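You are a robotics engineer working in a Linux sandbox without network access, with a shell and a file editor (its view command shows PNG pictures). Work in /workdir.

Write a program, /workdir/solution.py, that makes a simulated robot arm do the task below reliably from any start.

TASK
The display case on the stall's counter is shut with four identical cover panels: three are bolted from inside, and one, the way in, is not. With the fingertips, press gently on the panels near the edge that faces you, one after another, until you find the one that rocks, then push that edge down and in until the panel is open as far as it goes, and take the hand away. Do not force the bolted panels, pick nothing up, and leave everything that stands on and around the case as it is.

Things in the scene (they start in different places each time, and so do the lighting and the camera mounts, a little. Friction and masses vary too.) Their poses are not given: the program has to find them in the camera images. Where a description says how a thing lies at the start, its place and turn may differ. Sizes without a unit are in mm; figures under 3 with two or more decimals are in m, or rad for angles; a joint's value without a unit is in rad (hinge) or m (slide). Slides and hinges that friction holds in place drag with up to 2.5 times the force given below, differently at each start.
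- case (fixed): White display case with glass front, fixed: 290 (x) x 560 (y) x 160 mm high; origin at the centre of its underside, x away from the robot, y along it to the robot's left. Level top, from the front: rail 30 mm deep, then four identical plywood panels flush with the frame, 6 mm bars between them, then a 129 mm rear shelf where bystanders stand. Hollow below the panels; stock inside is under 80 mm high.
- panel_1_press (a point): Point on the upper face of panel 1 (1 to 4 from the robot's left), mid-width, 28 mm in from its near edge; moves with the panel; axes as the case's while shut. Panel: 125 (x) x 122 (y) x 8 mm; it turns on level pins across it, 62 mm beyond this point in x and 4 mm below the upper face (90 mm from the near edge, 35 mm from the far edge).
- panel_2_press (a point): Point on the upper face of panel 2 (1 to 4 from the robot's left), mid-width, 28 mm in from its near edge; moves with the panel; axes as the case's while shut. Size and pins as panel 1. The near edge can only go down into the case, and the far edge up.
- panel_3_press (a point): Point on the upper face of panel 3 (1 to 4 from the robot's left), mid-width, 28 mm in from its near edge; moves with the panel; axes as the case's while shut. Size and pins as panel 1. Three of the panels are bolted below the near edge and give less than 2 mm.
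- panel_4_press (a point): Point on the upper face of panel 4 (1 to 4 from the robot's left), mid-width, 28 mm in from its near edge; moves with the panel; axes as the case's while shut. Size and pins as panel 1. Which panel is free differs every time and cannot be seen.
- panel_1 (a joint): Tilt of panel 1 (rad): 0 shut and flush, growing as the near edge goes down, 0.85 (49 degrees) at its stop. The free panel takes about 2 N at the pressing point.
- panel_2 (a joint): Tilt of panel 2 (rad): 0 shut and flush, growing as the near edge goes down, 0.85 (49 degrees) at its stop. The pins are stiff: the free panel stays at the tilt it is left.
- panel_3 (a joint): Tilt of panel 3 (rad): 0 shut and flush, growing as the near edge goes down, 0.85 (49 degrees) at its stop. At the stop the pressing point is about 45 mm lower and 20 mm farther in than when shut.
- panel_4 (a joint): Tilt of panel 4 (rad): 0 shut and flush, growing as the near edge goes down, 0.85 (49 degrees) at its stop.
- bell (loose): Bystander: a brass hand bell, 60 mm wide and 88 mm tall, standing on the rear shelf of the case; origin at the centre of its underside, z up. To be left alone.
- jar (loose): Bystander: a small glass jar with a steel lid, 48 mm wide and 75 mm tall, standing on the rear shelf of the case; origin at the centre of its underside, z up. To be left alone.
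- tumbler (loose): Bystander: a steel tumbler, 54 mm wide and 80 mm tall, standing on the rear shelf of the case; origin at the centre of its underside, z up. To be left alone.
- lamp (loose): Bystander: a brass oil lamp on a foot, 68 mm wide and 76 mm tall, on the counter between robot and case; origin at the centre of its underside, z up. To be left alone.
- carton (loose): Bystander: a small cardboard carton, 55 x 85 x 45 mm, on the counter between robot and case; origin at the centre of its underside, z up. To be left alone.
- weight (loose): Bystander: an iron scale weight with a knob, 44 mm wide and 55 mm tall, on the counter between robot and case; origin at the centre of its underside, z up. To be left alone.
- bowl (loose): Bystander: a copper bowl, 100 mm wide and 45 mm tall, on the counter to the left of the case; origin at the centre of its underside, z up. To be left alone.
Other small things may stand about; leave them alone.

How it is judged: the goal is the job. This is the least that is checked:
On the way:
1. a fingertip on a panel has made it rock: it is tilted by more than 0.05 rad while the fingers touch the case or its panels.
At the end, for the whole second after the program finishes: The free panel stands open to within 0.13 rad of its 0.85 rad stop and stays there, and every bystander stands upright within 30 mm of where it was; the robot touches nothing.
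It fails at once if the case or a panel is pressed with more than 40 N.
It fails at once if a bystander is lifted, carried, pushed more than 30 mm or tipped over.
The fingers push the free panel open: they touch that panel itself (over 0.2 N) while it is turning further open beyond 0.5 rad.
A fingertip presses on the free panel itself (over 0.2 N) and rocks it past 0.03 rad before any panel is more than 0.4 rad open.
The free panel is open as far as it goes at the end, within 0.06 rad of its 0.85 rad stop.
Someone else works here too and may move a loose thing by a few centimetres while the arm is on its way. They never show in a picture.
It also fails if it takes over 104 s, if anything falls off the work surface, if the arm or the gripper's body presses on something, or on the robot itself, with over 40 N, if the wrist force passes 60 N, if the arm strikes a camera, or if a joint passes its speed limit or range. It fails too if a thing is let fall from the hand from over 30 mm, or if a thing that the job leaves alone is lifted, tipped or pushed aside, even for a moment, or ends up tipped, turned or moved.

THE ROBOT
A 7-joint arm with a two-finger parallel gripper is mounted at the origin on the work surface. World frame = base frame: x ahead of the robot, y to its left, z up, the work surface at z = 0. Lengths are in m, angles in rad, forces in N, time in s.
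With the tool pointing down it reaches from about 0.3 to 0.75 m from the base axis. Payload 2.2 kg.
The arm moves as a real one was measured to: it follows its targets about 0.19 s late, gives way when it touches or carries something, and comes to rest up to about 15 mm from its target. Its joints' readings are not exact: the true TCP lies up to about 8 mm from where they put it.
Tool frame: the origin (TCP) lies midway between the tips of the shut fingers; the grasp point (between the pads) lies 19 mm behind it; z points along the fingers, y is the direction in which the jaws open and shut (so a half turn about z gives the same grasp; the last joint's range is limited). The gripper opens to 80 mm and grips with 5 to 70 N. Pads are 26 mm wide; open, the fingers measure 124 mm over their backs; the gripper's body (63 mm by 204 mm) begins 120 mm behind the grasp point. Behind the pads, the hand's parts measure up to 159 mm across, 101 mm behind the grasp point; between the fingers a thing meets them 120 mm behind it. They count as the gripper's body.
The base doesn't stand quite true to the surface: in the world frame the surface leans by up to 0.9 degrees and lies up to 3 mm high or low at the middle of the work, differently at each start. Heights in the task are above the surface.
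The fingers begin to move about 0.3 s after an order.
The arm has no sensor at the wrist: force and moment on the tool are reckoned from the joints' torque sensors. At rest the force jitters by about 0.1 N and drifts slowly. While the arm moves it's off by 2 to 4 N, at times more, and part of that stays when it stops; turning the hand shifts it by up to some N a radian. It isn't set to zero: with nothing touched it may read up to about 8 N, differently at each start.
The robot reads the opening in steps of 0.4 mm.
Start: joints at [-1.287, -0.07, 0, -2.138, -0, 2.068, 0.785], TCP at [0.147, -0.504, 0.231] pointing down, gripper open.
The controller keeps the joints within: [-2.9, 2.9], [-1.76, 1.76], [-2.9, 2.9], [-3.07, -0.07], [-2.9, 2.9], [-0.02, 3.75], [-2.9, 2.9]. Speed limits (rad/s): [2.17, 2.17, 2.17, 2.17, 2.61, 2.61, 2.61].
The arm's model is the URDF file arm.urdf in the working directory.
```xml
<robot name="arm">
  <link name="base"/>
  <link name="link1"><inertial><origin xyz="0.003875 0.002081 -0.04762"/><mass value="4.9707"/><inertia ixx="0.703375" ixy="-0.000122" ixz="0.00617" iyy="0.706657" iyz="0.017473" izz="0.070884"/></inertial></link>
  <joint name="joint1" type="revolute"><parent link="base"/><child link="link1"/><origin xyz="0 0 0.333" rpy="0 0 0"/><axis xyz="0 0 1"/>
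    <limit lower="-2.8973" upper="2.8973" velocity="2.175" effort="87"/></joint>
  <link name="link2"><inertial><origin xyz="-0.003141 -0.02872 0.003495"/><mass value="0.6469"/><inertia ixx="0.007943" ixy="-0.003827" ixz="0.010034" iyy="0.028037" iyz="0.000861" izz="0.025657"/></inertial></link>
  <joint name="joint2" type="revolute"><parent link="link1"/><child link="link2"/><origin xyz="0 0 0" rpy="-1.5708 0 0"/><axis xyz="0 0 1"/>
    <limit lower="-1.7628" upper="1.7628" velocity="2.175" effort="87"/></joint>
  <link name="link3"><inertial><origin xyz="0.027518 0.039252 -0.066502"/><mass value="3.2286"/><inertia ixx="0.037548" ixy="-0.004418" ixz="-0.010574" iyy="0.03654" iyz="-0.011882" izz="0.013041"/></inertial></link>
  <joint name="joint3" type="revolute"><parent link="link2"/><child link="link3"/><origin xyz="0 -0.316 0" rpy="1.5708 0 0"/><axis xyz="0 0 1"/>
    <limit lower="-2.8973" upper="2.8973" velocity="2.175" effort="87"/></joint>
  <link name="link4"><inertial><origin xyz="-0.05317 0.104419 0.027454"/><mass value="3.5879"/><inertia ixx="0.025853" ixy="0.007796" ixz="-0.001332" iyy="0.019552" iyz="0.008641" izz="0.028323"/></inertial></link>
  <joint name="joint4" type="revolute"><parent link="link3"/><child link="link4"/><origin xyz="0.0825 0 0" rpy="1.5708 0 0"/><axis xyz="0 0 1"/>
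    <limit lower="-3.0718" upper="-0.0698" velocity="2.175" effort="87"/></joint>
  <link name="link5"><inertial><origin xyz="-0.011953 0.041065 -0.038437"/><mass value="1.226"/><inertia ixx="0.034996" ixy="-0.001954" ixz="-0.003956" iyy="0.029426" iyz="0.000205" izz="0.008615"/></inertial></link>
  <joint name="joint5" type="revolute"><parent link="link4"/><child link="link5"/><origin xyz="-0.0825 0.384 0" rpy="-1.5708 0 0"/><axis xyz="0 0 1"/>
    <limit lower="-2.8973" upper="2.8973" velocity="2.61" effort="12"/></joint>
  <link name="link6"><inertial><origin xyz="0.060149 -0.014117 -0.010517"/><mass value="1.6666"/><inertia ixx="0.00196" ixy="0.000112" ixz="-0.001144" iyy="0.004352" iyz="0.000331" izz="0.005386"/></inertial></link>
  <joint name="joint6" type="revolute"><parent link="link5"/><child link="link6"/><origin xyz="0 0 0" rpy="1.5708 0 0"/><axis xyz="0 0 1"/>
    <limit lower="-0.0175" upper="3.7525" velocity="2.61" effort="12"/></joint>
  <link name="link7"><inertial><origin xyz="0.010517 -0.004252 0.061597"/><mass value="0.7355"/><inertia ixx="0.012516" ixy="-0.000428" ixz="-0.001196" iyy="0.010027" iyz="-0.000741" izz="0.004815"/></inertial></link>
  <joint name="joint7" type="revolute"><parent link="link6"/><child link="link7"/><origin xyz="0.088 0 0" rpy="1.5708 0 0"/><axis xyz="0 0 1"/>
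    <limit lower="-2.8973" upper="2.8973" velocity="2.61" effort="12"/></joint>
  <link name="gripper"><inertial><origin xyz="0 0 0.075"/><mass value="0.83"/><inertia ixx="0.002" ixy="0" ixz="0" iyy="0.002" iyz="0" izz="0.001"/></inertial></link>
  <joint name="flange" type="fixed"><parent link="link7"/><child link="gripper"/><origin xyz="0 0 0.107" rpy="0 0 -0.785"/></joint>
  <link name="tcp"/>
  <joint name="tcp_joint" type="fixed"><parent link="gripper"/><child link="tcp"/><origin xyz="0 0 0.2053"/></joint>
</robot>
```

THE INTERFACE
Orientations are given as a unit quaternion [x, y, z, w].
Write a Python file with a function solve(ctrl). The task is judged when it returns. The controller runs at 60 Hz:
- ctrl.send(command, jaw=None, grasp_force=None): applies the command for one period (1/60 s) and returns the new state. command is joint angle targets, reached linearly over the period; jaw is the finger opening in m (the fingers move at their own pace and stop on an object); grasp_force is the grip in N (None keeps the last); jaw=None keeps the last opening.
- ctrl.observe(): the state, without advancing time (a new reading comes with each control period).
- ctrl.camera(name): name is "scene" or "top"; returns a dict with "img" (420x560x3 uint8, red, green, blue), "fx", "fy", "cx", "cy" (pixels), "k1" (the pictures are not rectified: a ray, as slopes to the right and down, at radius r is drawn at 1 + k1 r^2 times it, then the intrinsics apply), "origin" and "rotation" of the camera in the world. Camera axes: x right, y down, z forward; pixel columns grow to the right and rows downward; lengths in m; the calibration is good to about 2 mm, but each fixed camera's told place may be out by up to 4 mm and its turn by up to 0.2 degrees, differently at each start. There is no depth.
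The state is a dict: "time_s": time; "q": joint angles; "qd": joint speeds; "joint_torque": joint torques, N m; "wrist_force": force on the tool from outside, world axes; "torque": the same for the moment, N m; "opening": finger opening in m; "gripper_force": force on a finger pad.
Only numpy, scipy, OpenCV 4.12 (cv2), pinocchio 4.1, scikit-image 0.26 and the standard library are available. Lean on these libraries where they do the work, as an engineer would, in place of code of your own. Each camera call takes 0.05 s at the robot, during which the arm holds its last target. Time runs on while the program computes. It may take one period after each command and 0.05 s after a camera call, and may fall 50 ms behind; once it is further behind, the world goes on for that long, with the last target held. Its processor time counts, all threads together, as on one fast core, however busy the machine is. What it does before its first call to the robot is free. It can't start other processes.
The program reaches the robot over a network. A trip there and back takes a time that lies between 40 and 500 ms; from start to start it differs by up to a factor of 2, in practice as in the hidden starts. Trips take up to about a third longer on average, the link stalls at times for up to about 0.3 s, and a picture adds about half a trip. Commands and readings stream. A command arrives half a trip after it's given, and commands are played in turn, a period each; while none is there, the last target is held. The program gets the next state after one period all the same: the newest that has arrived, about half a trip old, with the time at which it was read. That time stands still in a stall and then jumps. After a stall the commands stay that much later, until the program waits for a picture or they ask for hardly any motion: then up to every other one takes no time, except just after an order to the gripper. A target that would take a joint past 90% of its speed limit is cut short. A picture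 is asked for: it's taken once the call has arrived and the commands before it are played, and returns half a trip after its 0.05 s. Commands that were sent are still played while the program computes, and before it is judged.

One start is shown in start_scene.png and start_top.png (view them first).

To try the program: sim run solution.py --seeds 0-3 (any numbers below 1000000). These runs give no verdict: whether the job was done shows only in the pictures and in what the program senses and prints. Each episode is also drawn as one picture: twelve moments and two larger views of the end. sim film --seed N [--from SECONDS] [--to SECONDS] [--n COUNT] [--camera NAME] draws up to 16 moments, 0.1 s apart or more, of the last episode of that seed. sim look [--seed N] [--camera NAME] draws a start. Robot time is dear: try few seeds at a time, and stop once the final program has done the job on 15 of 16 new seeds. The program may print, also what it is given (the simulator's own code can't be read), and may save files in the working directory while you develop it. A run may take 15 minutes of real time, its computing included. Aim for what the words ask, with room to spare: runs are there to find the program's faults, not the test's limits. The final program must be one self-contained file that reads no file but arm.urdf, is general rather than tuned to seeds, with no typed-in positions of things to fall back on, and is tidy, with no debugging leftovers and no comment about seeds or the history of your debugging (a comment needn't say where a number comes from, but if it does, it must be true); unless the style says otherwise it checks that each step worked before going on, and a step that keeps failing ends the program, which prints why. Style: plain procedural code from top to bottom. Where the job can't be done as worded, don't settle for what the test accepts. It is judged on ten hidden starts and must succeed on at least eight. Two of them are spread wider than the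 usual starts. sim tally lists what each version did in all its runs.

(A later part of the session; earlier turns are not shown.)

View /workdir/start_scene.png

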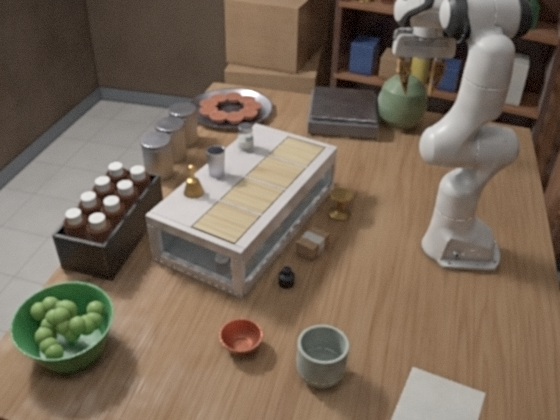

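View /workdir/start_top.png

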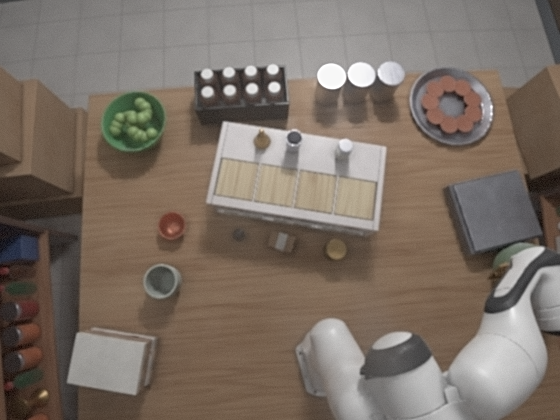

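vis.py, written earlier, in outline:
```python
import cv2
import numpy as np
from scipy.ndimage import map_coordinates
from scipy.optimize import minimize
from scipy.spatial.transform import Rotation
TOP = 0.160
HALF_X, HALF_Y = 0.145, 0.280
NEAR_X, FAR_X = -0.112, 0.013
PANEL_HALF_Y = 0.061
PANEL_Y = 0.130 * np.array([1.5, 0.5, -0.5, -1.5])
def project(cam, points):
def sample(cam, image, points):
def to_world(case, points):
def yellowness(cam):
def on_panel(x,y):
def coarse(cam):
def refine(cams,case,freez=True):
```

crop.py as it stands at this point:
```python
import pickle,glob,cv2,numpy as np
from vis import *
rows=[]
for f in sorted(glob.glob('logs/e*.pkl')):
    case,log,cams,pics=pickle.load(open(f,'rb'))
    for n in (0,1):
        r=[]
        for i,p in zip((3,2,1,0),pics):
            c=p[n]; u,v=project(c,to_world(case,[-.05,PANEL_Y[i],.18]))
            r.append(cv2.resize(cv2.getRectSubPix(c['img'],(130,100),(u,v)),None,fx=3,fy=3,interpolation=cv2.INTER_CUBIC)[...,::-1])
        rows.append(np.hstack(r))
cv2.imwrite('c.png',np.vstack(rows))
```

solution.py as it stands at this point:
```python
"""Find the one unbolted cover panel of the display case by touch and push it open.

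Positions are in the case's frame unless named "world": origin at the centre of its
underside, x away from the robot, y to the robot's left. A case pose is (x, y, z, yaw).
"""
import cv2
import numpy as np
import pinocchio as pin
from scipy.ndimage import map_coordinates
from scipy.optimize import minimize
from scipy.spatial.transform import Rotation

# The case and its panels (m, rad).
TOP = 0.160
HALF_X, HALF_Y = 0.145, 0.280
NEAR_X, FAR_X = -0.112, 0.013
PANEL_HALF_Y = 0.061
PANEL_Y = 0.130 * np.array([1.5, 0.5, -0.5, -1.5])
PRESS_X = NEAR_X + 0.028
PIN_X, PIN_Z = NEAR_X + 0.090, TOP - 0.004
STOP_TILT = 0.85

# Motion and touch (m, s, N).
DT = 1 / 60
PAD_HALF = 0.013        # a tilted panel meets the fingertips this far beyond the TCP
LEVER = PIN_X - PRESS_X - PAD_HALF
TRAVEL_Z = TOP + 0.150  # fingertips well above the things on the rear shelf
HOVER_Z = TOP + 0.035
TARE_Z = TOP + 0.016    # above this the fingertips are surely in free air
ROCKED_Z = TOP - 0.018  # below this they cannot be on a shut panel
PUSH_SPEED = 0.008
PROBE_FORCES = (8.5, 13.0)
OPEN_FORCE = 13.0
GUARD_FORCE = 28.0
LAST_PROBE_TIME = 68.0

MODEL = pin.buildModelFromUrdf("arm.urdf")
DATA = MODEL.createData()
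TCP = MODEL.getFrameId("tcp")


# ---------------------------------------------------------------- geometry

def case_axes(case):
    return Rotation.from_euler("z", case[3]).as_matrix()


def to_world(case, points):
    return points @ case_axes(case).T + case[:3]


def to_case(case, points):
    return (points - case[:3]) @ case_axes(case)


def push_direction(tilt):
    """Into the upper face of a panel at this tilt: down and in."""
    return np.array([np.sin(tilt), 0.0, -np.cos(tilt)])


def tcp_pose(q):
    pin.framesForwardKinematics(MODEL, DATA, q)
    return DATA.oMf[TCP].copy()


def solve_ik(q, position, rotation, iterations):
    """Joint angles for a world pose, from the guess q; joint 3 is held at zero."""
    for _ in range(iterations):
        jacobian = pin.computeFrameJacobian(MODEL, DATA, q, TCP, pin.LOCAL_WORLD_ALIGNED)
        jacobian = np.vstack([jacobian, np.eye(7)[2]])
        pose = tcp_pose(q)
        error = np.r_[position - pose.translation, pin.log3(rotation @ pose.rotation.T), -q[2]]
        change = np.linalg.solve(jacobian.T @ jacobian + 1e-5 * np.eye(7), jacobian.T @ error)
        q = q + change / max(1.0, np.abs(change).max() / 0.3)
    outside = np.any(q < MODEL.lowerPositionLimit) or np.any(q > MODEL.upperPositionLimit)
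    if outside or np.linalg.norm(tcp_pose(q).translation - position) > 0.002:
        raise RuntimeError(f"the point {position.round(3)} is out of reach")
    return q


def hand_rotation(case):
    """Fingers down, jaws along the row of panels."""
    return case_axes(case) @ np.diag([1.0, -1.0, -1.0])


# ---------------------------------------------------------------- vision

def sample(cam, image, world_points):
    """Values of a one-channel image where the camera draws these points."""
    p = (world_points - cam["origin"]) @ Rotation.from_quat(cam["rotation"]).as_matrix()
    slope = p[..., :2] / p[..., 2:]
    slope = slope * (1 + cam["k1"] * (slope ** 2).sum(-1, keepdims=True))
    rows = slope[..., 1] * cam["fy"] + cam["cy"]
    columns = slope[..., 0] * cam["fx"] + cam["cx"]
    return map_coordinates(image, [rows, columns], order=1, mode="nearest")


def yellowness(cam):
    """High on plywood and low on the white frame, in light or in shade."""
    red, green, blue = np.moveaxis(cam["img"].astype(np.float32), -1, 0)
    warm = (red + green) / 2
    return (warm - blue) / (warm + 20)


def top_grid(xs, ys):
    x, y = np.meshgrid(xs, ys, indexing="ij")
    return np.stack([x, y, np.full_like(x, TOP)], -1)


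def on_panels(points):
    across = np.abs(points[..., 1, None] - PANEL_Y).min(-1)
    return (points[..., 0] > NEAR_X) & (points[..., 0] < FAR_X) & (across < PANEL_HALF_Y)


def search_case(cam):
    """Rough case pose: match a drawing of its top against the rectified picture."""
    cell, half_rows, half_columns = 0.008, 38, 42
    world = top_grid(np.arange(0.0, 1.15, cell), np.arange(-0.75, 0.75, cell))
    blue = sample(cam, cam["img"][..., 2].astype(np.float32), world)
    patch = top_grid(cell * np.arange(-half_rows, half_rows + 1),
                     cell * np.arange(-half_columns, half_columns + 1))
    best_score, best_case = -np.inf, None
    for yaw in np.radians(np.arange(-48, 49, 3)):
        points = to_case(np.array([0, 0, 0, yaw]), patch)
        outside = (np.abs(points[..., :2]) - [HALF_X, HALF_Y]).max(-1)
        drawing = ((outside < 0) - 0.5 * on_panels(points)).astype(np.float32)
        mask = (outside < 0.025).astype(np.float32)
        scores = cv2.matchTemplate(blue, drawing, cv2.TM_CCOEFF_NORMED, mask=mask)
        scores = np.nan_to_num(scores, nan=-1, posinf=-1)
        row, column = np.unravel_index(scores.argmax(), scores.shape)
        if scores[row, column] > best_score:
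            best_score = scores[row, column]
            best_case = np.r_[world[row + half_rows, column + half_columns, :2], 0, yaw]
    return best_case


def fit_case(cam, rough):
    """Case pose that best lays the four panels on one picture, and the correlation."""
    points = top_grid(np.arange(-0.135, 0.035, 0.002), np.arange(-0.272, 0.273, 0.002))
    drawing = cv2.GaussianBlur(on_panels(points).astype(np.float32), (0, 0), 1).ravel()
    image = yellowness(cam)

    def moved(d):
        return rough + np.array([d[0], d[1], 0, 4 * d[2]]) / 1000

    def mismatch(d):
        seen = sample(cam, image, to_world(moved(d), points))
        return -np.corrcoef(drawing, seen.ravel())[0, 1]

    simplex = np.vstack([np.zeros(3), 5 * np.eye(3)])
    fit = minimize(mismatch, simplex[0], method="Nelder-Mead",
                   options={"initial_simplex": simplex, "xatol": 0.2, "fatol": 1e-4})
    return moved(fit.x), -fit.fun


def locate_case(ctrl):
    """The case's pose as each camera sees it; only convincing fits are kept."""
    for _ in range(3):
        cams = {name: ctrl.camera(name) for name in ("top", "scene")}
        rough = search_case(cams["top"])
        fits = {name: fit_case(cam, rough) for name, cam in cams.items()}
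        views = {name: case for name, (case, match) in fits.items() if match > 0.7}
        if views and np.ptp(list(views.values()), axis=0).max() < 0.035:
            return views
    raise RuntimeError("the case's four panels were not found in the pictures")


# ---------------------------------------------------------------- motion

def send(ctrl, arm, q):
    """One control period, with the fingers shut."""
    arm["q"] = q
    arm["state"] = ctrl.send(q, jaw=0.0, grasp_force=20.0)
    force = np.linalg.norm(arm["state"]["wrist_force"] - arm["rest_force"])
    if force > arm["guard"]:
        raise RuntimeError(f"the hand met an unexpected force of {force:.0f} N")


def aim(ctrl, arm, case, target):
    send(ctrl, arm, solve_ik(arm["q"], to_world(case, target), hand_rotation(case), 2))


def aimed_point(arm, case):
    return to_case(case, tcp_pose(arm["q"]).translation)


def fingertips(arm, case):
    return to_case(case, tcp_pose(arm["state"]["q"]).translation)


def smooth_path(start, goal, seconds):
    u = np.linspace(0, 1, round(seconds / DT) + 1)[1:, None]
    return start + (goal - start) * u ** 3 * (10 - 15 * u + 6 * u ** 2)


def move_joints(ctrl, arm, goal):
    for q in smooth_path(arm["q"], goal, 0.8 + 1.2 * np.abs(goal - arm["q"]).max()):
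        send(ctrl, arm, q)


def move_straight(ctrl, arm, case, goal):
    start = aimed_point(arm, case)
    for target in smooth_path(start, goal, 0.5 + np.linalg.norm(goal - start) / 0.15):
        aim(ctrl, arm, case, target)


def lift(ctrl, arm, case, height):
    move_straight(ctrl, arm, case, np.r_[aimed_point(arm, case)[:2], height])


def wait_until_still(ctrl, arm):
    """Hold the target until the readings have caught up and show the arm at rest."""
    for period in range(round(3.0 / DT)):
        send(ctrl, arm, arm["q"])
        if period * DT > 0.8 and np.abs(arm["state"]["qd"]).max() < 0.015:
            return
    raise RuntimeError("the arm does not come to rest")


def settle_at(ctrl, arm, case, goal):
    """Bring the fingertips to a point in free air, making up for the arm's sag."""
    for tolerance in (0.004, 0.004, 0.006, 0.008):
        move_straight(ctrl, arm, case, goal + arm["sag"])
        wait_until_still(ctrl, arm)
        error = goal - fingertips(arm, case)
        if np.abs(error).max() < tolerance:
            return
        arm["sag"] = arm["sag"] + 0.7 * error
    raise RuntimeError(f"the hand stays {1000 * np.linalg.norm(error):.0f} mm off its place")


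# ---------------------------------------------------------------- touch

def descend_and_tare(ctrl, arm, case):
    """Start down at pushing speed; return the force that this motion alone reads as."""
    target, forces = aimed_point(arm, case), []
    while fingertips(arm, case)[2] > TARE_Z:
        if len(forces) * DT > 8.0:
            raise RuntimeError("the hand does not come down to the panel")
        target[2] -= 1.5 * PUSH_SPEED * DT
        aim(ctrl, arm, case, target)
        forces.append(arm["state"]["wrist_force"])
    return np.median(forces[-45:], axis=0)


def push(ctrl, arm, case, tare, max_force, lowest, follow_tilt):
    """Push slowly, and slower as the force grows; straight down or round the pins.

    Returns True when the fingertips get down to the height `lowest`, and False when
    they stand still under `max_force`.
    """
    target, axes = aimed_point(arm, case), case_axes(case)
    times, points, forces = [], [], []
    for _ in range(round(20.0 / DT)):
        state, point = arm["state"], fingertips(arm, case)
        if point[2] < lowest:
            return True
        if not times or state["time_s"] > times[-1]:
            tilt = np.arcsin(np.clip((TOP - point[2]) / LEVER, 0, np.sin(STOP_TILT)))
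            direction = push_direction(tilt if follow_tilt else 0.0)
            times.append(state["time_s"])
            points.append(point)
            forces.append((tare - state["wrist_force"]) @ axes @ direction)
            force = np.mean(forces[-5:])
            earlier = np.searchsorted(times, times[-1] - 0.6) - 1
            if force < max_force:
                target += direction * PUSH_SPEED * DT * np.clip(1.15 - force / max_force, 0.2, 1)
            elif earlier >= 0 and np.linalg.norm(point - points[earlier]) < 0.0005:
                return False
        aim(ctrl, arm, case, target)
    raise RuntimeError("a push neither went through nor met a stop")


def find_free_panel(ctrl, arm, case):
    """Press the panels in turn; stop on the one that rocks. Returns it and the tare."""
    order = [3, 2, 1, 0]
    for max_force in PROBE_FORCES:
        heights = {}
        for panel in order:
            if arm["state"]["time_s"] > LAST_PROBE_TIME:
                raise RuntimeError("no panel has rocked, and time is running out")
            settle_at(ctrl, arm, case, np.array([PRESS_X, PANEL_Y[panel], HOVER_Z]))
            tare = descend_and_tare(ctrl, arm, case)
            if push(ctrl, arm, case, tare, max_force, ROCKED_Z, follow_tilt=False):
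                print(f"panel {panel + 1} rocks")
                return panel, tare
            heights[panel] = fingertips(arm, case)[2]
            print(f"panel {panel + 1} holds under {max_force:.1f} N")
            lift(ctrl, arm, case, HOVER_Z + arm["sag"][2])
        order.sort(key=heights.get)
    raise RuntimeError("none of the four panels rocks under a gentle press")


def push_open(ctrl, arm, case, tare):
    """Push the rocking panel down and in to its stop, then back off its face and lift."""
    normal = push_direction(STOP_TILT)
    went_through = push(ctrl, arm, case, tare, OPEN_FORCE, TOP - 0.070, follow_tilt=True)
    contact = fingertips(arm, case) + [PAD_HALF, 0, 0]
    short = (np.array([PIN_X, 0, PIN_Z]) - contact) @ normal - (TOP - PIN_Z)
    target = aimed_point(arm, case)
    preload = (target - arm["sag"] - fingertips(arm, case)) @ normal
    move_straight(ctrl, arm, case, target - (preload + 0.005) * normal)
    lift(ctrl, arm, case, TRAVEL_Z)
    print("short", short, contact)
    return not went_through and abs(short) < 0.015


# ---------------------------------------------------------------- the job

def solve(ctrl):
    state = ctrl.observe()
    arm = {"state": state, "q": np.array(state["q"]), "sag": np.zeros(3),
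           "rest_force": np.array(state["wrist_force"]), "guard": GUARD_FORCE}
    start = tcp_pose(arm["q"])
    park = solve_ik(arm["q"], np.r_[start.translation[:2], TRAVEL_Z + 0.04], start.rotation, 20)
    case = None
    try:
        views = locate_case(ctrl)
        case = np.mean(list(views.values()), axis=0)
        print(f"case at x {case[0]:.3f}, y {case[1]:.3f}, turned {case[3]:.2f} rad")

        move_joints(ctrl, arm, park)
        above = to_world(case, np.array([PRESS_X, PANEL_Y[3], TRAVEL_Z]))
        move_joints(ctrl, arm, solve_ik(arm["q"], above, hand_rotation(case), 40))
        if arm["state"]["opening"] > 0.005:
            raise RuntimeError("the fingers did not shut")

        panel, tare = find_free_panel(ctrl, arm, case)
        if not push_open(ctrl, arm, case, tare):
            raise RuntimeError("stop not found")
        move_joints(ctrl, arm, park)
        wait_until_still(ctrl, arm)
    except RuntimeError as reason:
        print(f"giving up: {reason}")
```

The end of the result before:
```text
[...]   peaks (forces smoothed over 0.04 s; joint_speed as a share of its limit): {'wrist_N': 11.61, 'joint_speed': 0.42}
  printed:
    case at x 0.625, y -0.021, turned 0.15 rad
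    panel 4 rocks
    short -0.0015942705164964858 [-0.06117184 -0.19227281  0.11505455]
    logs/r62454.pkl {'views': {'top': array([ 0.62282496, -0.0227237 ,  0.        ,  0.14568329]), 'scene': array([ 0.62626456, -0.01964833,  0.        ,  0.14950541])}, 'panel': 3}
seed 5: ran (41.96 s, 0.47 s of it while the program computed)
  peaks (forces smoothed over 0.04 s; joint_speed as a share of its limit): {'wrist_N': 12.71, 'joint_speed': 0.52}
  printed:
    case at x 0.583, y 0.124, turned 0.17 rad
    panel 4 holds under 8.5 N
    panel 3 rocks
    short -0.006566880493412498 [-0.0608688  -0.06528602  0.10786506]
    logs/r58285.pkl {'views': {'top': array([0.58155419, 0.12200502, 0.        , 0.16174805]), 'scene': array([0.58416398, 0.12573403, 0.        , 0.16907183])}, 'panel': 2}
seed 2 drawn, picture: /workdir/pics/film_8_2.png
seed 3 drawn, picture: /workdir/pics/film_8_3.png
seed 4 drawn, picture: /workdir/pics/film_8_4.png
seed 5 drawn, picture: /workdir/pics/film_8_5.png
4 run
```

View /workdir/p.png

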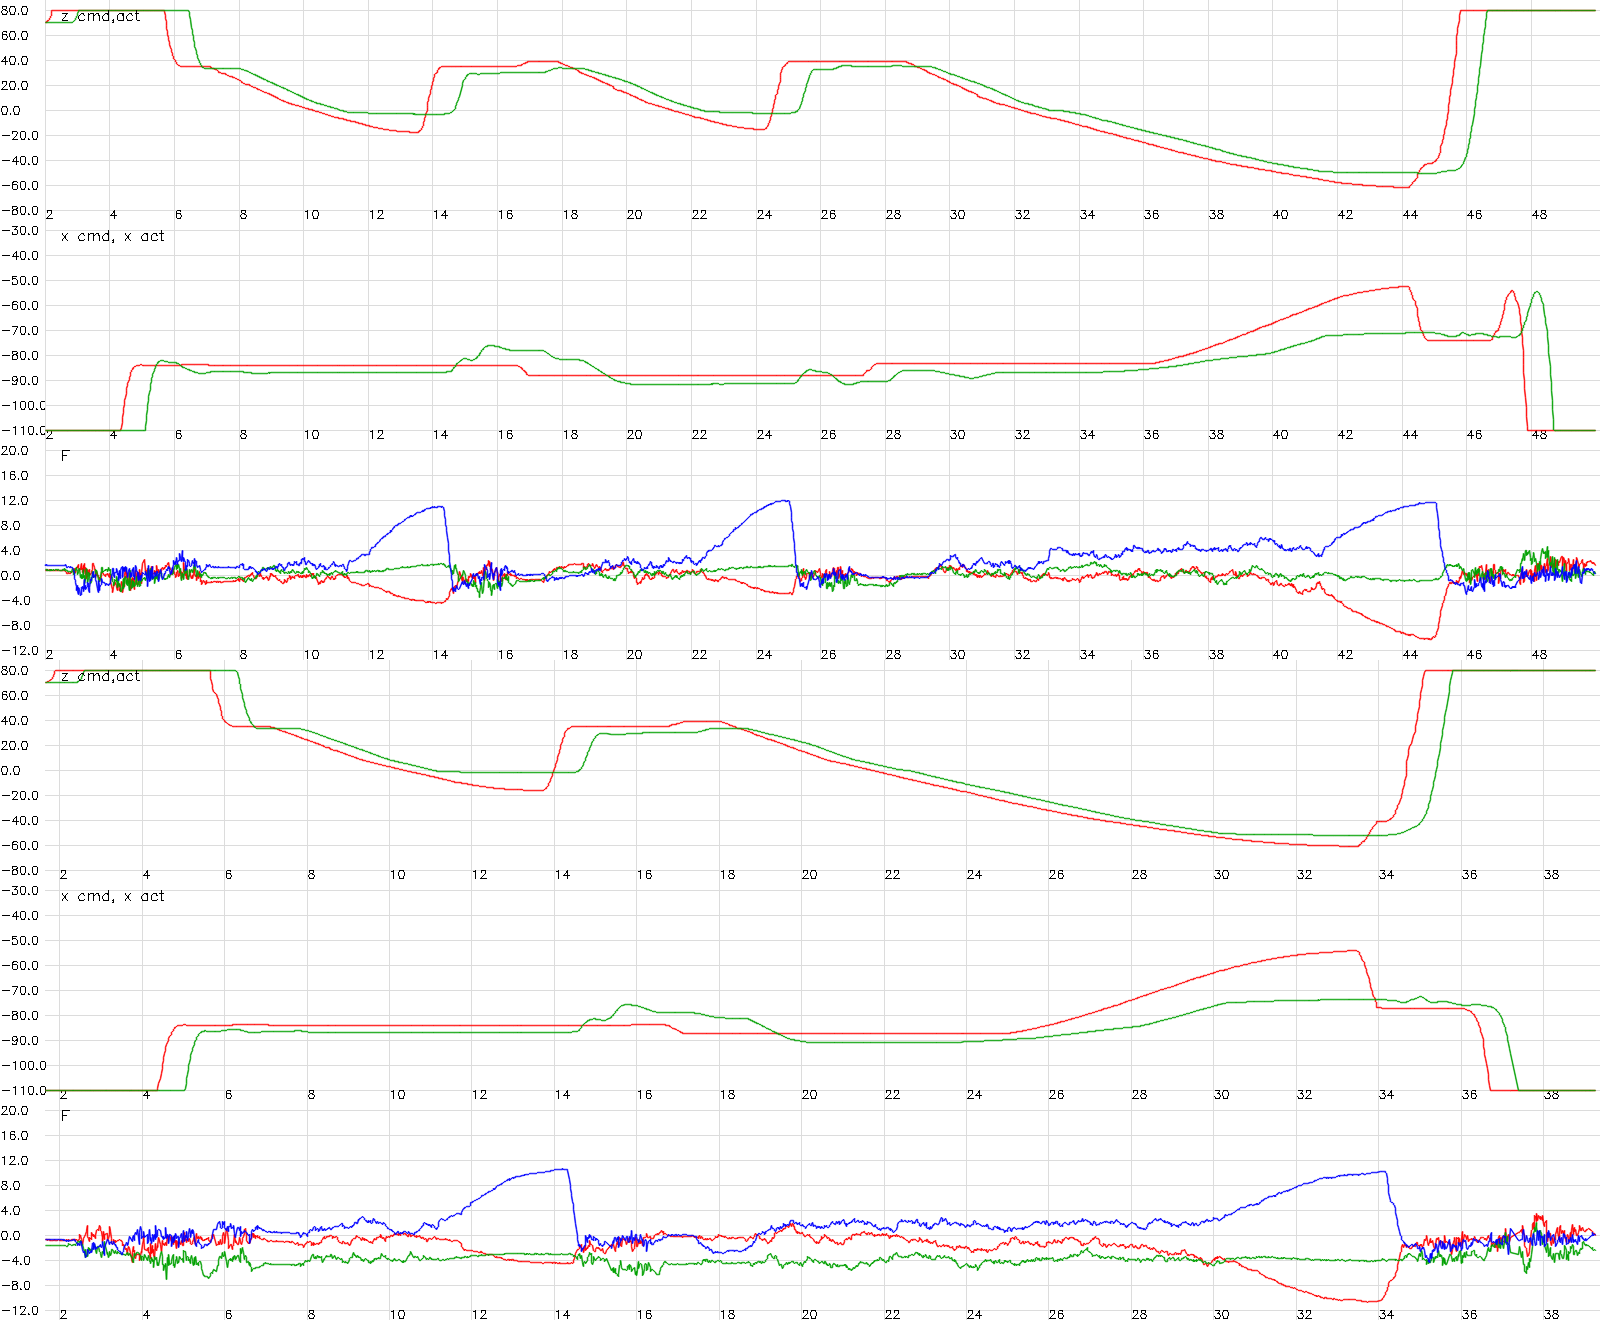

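```bash
cd /workdir; cat > crop.py <<'E'
import pickle,glob,cv2,numpy as np,sys
from vis import project
from solution import *
def corners(th,i):
    u=np.array([np.cos(th),0,np.sin(th)]);n=np.array([-np.sin(th),0,np.cos(th)])
    return np.array([np.array([PIN_X,PANEL_Y[i]+b,PIN_Z])+a*u+.004*n for a,b in((-.09,.061),(.035,.061),(.035,-.061),(-.09,-.061))])
rows=[]
for f in sys.argv[1:]:
    case,log,pics,info=pickle.load(open(f,'rb'));i=info['panel'];r=[]
    for n,c in pics[-2:]:
        cs=info['views'][n]; ctr=np.round(project(c,to_world(cs,np.array([-.05,PANEL_Y[i],.15]))))
        S=5;im=cv2.resize(cv2.getRectSubPix(c['img'],(79,69),tuple(ctr)),None,fx=S,fy=S,interpolation=cv2.INTER_CUBIC)[...,::-1].copy()
        r.append(im.copy())
        uv=(project(c,to_world(cs,corners(.85,i)))-ctr+[39.5,34.5])*S-.5
        cv2.polylines(im,[np.round(uv).astype(np.int32)],True,(0,0,255),1);r.append(im)
    rows.append(np.hstack(r))
cv2.imwrite('c.png',np.vstack(rows))
E
python crop.py logs/r*.pkl
```

View /workdir/c.png

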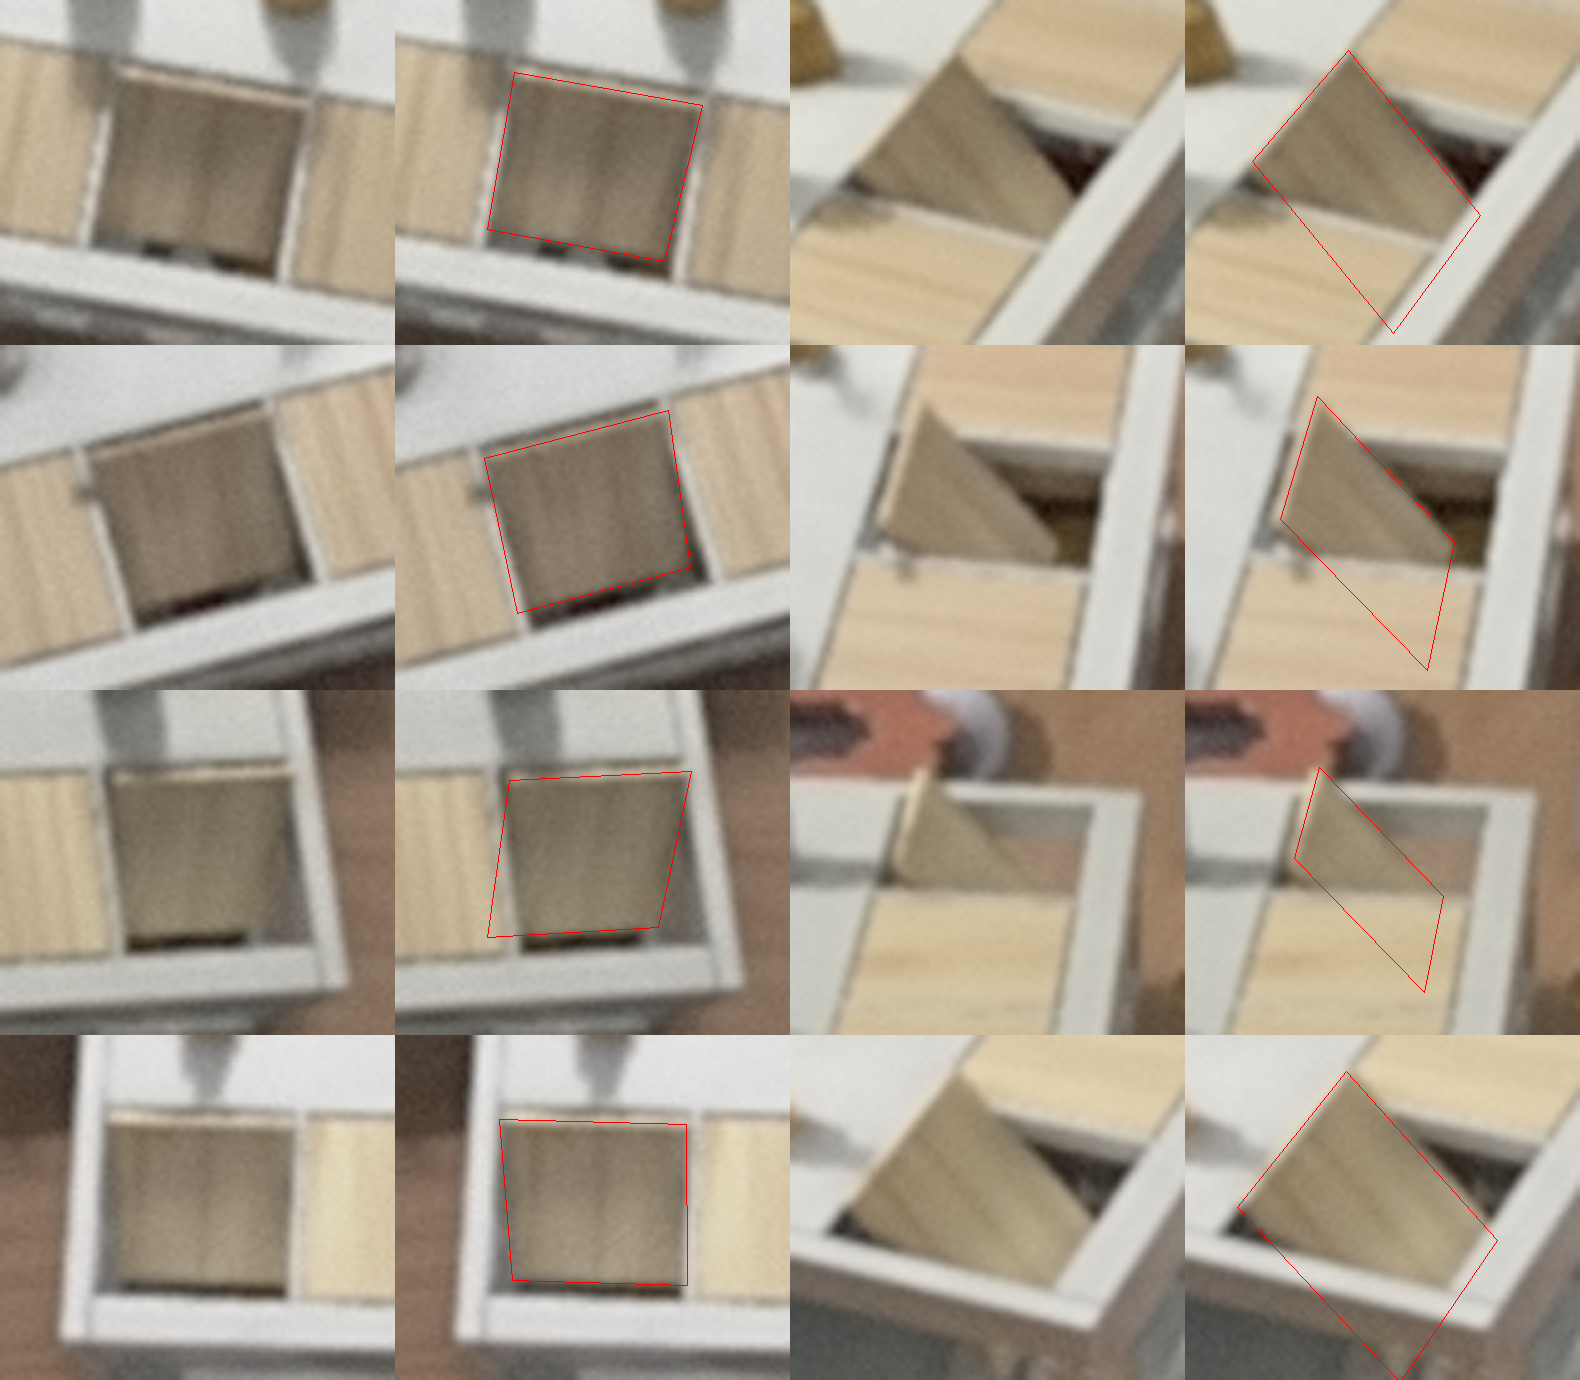

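```bash
cd /workdir; cat > tilt.py <<'E'
from solution import *
import pickle,sys
def edge_contrast(cam, case, panel, tilt):
    along=np.array([np.cos(tilt),0,np.sin(tilt)]); across=np.array([0,1.,0])
    centre=np.array([PIN_X,PANEL_Y[panel],PIN_Z])-0.004*push_direction(tilt)
    eye=to_case(case,cam['origin'])
    u=np.linspace(0,1,30)[:,None]
    side=np.sign(PANEL_Y[panel]-eye[1])*across
    edges=[(centre-0.09*along+(u-.5)*.1*across,-along),(centre+PANEL_HALF_Y*side-(0.02+0.065*u)*along,side)]
    img=cam['img'][...,0].astype(np.float32)
    out=[]
    for pts,o in edges:
        sight=pts+(eye-pts)*(TOP-pts[:,2:])/(eye[2]-pts[:,2:])
        vis=(sight[:,0]>NEAR_X+.002)&(abs(sight[:,1]-PANEL_Y[panel])<PANEL_HALF_Y-.006)
        d=sample(cam,img,to_world(case,pts-.003*o))-sample(cam,img,to_world(case,pts+.003*o))
        out.append((d*vis).mean())
    return out
T=np.arange(.3,1.1,.01)
for f in sys.argv[1:]:
    case,log,pics,info=pickle.load(open(f,'rb'));i=info['panel']
    for lab,pp in (('end',pics[-2:]),('start',pics[:2])):
        S=np.hstack([[edge_contrast(c,info['views'][n],i,t) for t in T] for n,c in pp])
        print(f,i,lab,[(round(float(T[s.argmax()]),2),int(s.max())) for s in S.T],'sum',T[S.sum(1).argmax()].round(2),S.sum(1).max().round())
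E
python tilt.py logs/r*.pkl
```

```text
logs/r57017.pkl 1 end [(0.85, 26), (1.09, 1), (0.3, 0), (0.81, 37)] sum 0.82 62.0
logs/r57017.pkl 1 start [(0.66, 21), (0.97, 0), (0.3, 0), (0.3, 3)] sum 0.66 22.0
logs/r58285.pkl 2 end [(0.84, 33), (1.0, 11), (0.85, 1), (0.85, 29)] sum 0.85 73.0
logs/r58285.pkl 2 start [(0.62, 30), (1.04, 7), (0.45, 16), (1.01, 0)] sum 0.61 38.0
logs/r62454.pkl 3 end [(0.81, 38), (1.09, 5), (0.3, 0), (0.97, 5)] sum 0.81 43.0
logs/r62454.pkl 3 start [(0.62, 25), (0.83, 6), (0.47, 8), (0.3, 1)] sum 0.61 33.0
logs/r63025.pkl 0 end [(0.84, 47), (1.09, 7), (0.3, 0), (0.75, 43)] sum 0.81 77.0
logs/r63025.pkl 0 start [(0.72, 23), (0.73, 5), (0.3, 0), (0.56, 1)] sum 0.73 29.0
```

```bash
cd /workdir; python - <<'E'
s=open('solution.py').read()
def rep(a,b):
    global s
    assert s.count(a)==1,a
    s=s.replace(a,b)
rep('PRESS_X = NEAR_X + 0.028\n','')
rep('''PAD_HALF = 0.013        # a tilted panel meets the fingertips this far beyond the TCP
LEVER = PIN_X - PRESS_X - PAD_HALF
TRAVEL_Z = TOP + 0.150  # fingertips well above the things on the rear shelf
HOVER_Z = TOP + 0.035
TARE_Z = TOP + 0.016    # above this the fingertips are surely in free air
ROCKED_Z = TOP - 0.018  # below this they cannot be on a shut panel
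PUSH_SPEED = 0.008
PROBE_FORCES = (8.5, 13.0)
OPEN_FORCE = 13.0
GUARD_FORCE = 28.0
LAST_PROBE_TIME = 68.0
''','''PRESS_X = NEAR_X + 0.031    # near the edge, with room between the fingers and the rail
PAD_HALF = 0.013            # a tilted panel meets the fingers up to this far beyond the TCP
LEVER = PIN_X - PRESS_X - PAD_HALF
TRAVEL_Z = TOP + 0.150      # fingertips well above the things on the rear shelf
CROSS_Z = TOP + 0.060       # from one panel to the next
HOVER_Z = TOP + 0.035
TARE_Z = TOP + 0.016        # above this the fingertips are surely in free air
ROCKED_Z = TOP - 0.020      # below this they cannot be on a shut panel
LOWEST_Z = TOP - 0.070      # above the stock inside the case
PUSH_SPEED = 0.008
PROBE_FORCES = (8.5, 13.0)  # the second is used only if no panel rocks under the first
OPEN_FORCE = 13.0
GUARD_FORCE = 28.0
LAST_START_TIME = 70.0      # a press begun later might not be finished in time
''')
rep('''def hand_rotation(case):
    """Fingers down, jaws along the row of panels."""
    return case_axes(case) @ np.diag([1.0, -1.0, -1.0])


''','')
rep('''# ---------------------------------------------------------------- motion
''','''def measure_tilt(cam, case, panel):
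    """The tilt at which the panel's near edge best fits the picture from above."""
    red = cam["img"][..., 0].astype(np.float32)
    pins = np.array([[PIN_X, PANEL_Y[panel] + y, PIN_Z] for y in np.linspace(-0.05, 0.05, 30)])
    tilts, contrasts = np.arange(0.3, 0.96, 0.01), []
    for tilt in tilts:
        inward = np.array([np.cos(tilt), 0, np.sin(tilt)])
        edge = pins - (PIN_X - NEAR_X) * inward - (TOP - PIN_Z) * push_direction(tilt)
        face = sample(cam, red, to_world(case, edge + 0.003 * inward))
        gap = sample(cam, red, to_world(case, edge - 0.003 * inward))
        contrasts.append(np.mean(face - gap))
    return tilts[np.argmax(contrasts)]


# ---------------------------------------------------------------- motion
''')
rep('''    send(ctrl, arm, solve_ik(arm["q"], to_world(case, target), hand_rotation(case), 2))
''','''    """One control period toward a nearby point, without turning the hand."""
    rotation = tcp_pose(arm["q"]).rotation
    send(ctrl, arm, solve_ik(arm["q"], to_world(case, target), rotation, 2))
''')
rep('''def wait_until_still(''','''def swing_over(ctrl, arm, case, panel):
    """From the parking place to high above a panel: fingers down, jaws along the row."""
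    position = to_world(case, np.array([PRESS_X, PANEL_Y[panel], TRAVEL_Z]))
    rotation = case_axes(case) @ np.diag([1.0, -1.0, -1.0])
    move_joints(ctrl, arm, solve_ik(arm["q"], position, rotation, 40))
    if arm["state"]["opening"] > 0.005:
        raise RuntimeError("the fingers did not shut")


def wait_until_still(''')
rep('''def settle_at(ctrl, arm, case, goal):
    """Bring the fingertips to a point in free air, making up for the arm's sag."""
    for tolerance in (0.004, 0.004, 0.006, 0.008):
        move_straight(ctrl, arm, case, goal + arm["sag"])
''','''def hover_over(ctrl, arm, case, panel):
    """Bring the fingertips just above a panel, making up for the arm's sag.

    They come from above, so that joint friction acts as it will during the press.
    """
    goal = np.array([PRESS_X, PANEL_Y[panel], HOVER_Z])
    for tolerance in (0.005, 0.005, 0.008):
        move_straight(ctrl, arm, case, np.r_[goal[:2], CROSS_Z] + arm["sag"])
        move_straight(ctrl, arm, case, goal + arm["sag"])
''')
rep('arm["sag"] + 0.7 * error','arm["sag"] + 0.8 * error')
rep('LAST_PROBE_TIME:','LAST_START_TIME:')
rep('settle_at(ctrl, arm, case, np.array([PRESS_X, PANEL_Y[panel], HOVER_Z]))','hover_over(ctrl, arm, case, panel)')
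rep('lift(ctrl, arm, case, HOVER_Z + arm["sag"][2])','lift(ctrl, arm, case, CROSS_Z)')
rep('''def find_free_panel(ctrl, arm, case):
    """Press the panels in turn; stop on the one that rocks. Returns it and the tare."""
    order = [3, 2, 1, 0]
''','''def find_free_panel(ctrl, arm, case):
    """Press the panels in turn; stop on the one that rocks. Returns it and the tare."""
    order = [3, 2, 1, 0]
    swing_over(ctrl, arm, case, order[0])
''')
s=s[:s.index('def push_open')]+'''def push_open(ctrl, arm, case, tare):
    """Push the rocking panel down and in, then back off its face and lift the hand.

    Returns whether the fingertips met a firm stop about where the panel's stop is.
    """
    normal = push_direction(STOP_TILT)
    went_through = push(ctrl, arm, case, tare, OPEN_FORCE, LOWEST_Z, follow_tilt=True)
    target, point = aimed_point(arm, case), fingertips(arm, case)
    face_at_stop = np.array([PIN_X, 0, PIN_Z]) - (TOP - PIN_Z) * normal
    shortfall = (face_at_stop - point - [PAD_HALF, 0, 0]) @ normal
    preload = (target - arm["sag"] - point) @ normal
    move_straight(ctrl, arm, case, target - (preload + 0.005) * normal)
    lift(ctrl, arm, case, TRAVEL_Z)
    return not went_through and shortfall < 0.010


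# ---------------------------------------------------------------- the job

def open_case(ctrl, arm, case, top_view):
    """Find the free panel, open it, park the hand and check the result by camera."""
    lift(ctrl, arm, case, TRAVEL_Z + 0.040)
    park = arm["q"]
    panel, tare = find_free_panel(ctrl, arm, case)
    for tries_left in (1, 0):
        felt_stop = push_open(ctrl, arm, case, tare)
        move_joints(ctrl, arm, park)
        wait_until_still(ctrl, arm)
        tilt = measure_tilt(ctrl.camera("top"), top_view, panel)
        print(f"stop felt: {'yes' if felt_stop else 'no'}; tilt seen: {tilt:.2f} rad")
        if felt_stop and tilt > STOP_TILT - 0.075:
            print(f"panel {panel + 1} is open to its stop, and the hand is away")
            return
        if not tries_left or ctrl.observe()["time_s"] > LAST_START_TIME:
            raise RuntimeError(f"could not confirm that panel {panel + 1} is fully open")
        swing_over(ctrl, arm, case, panel)
        hover_over(ctrl, arm, case, panel)
        tare = descend_and_tare(ctrl, arm, case)


def solve(ctrl):
    state = ctrl.observe()
    arm = {"state": state, "q": np.array(state["q"]), "sag": np.zeros(3),
           "rest_force": np.array(state["wrist_force"]), "guard": GUARD_FORCE}
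    case = None
    try:
        views = locate_case(ctrl)
        case = np.mean(list(views.values()), axis=0)
        print(f"case at x {case[0]:.3f} m, y {case[1]:.3f} m, turned {case[3]:.2f} rad")
        open_case(ctrl, arm, case, views["top"])
    except RuntimeError as reason:
        print(f"giving up: {reason}")
        if case is not None and aimed_point(arm, case)[2] < TRAVEL_Z:
            arm["guard"] = np.inf
            lift(ctrl, arm, case, TRAVEL_Z)
'''
rep('if views and np.ptp','if "top" in views and np.ptp')
open('solution.py','w').write(s)
E
cat > t.py <<'E'
from solution import *
import pickle,sys
for f in sys.argv[1:]:
    case,log,pics,info=pickle.load(open(f,'rb'));i=info['panel']
    print(f,[round(measure_tilt(c,info['views']['top'],i),2) for n,c in pics if n=='top'])
E
python t.py logs/r*.pkl
```

```text
logs/r57017.pkl [np.float64(0.66), np.float64(0.85)]
logs/r58285.pkl [np.float64(0.62), np.float64(0.84)]
logs/r62454.pkl [np.float64(0.62), np.float64(0.81)]
logs/r63025.pkl [np.float64(0.72), np.float64(0.84)]
```

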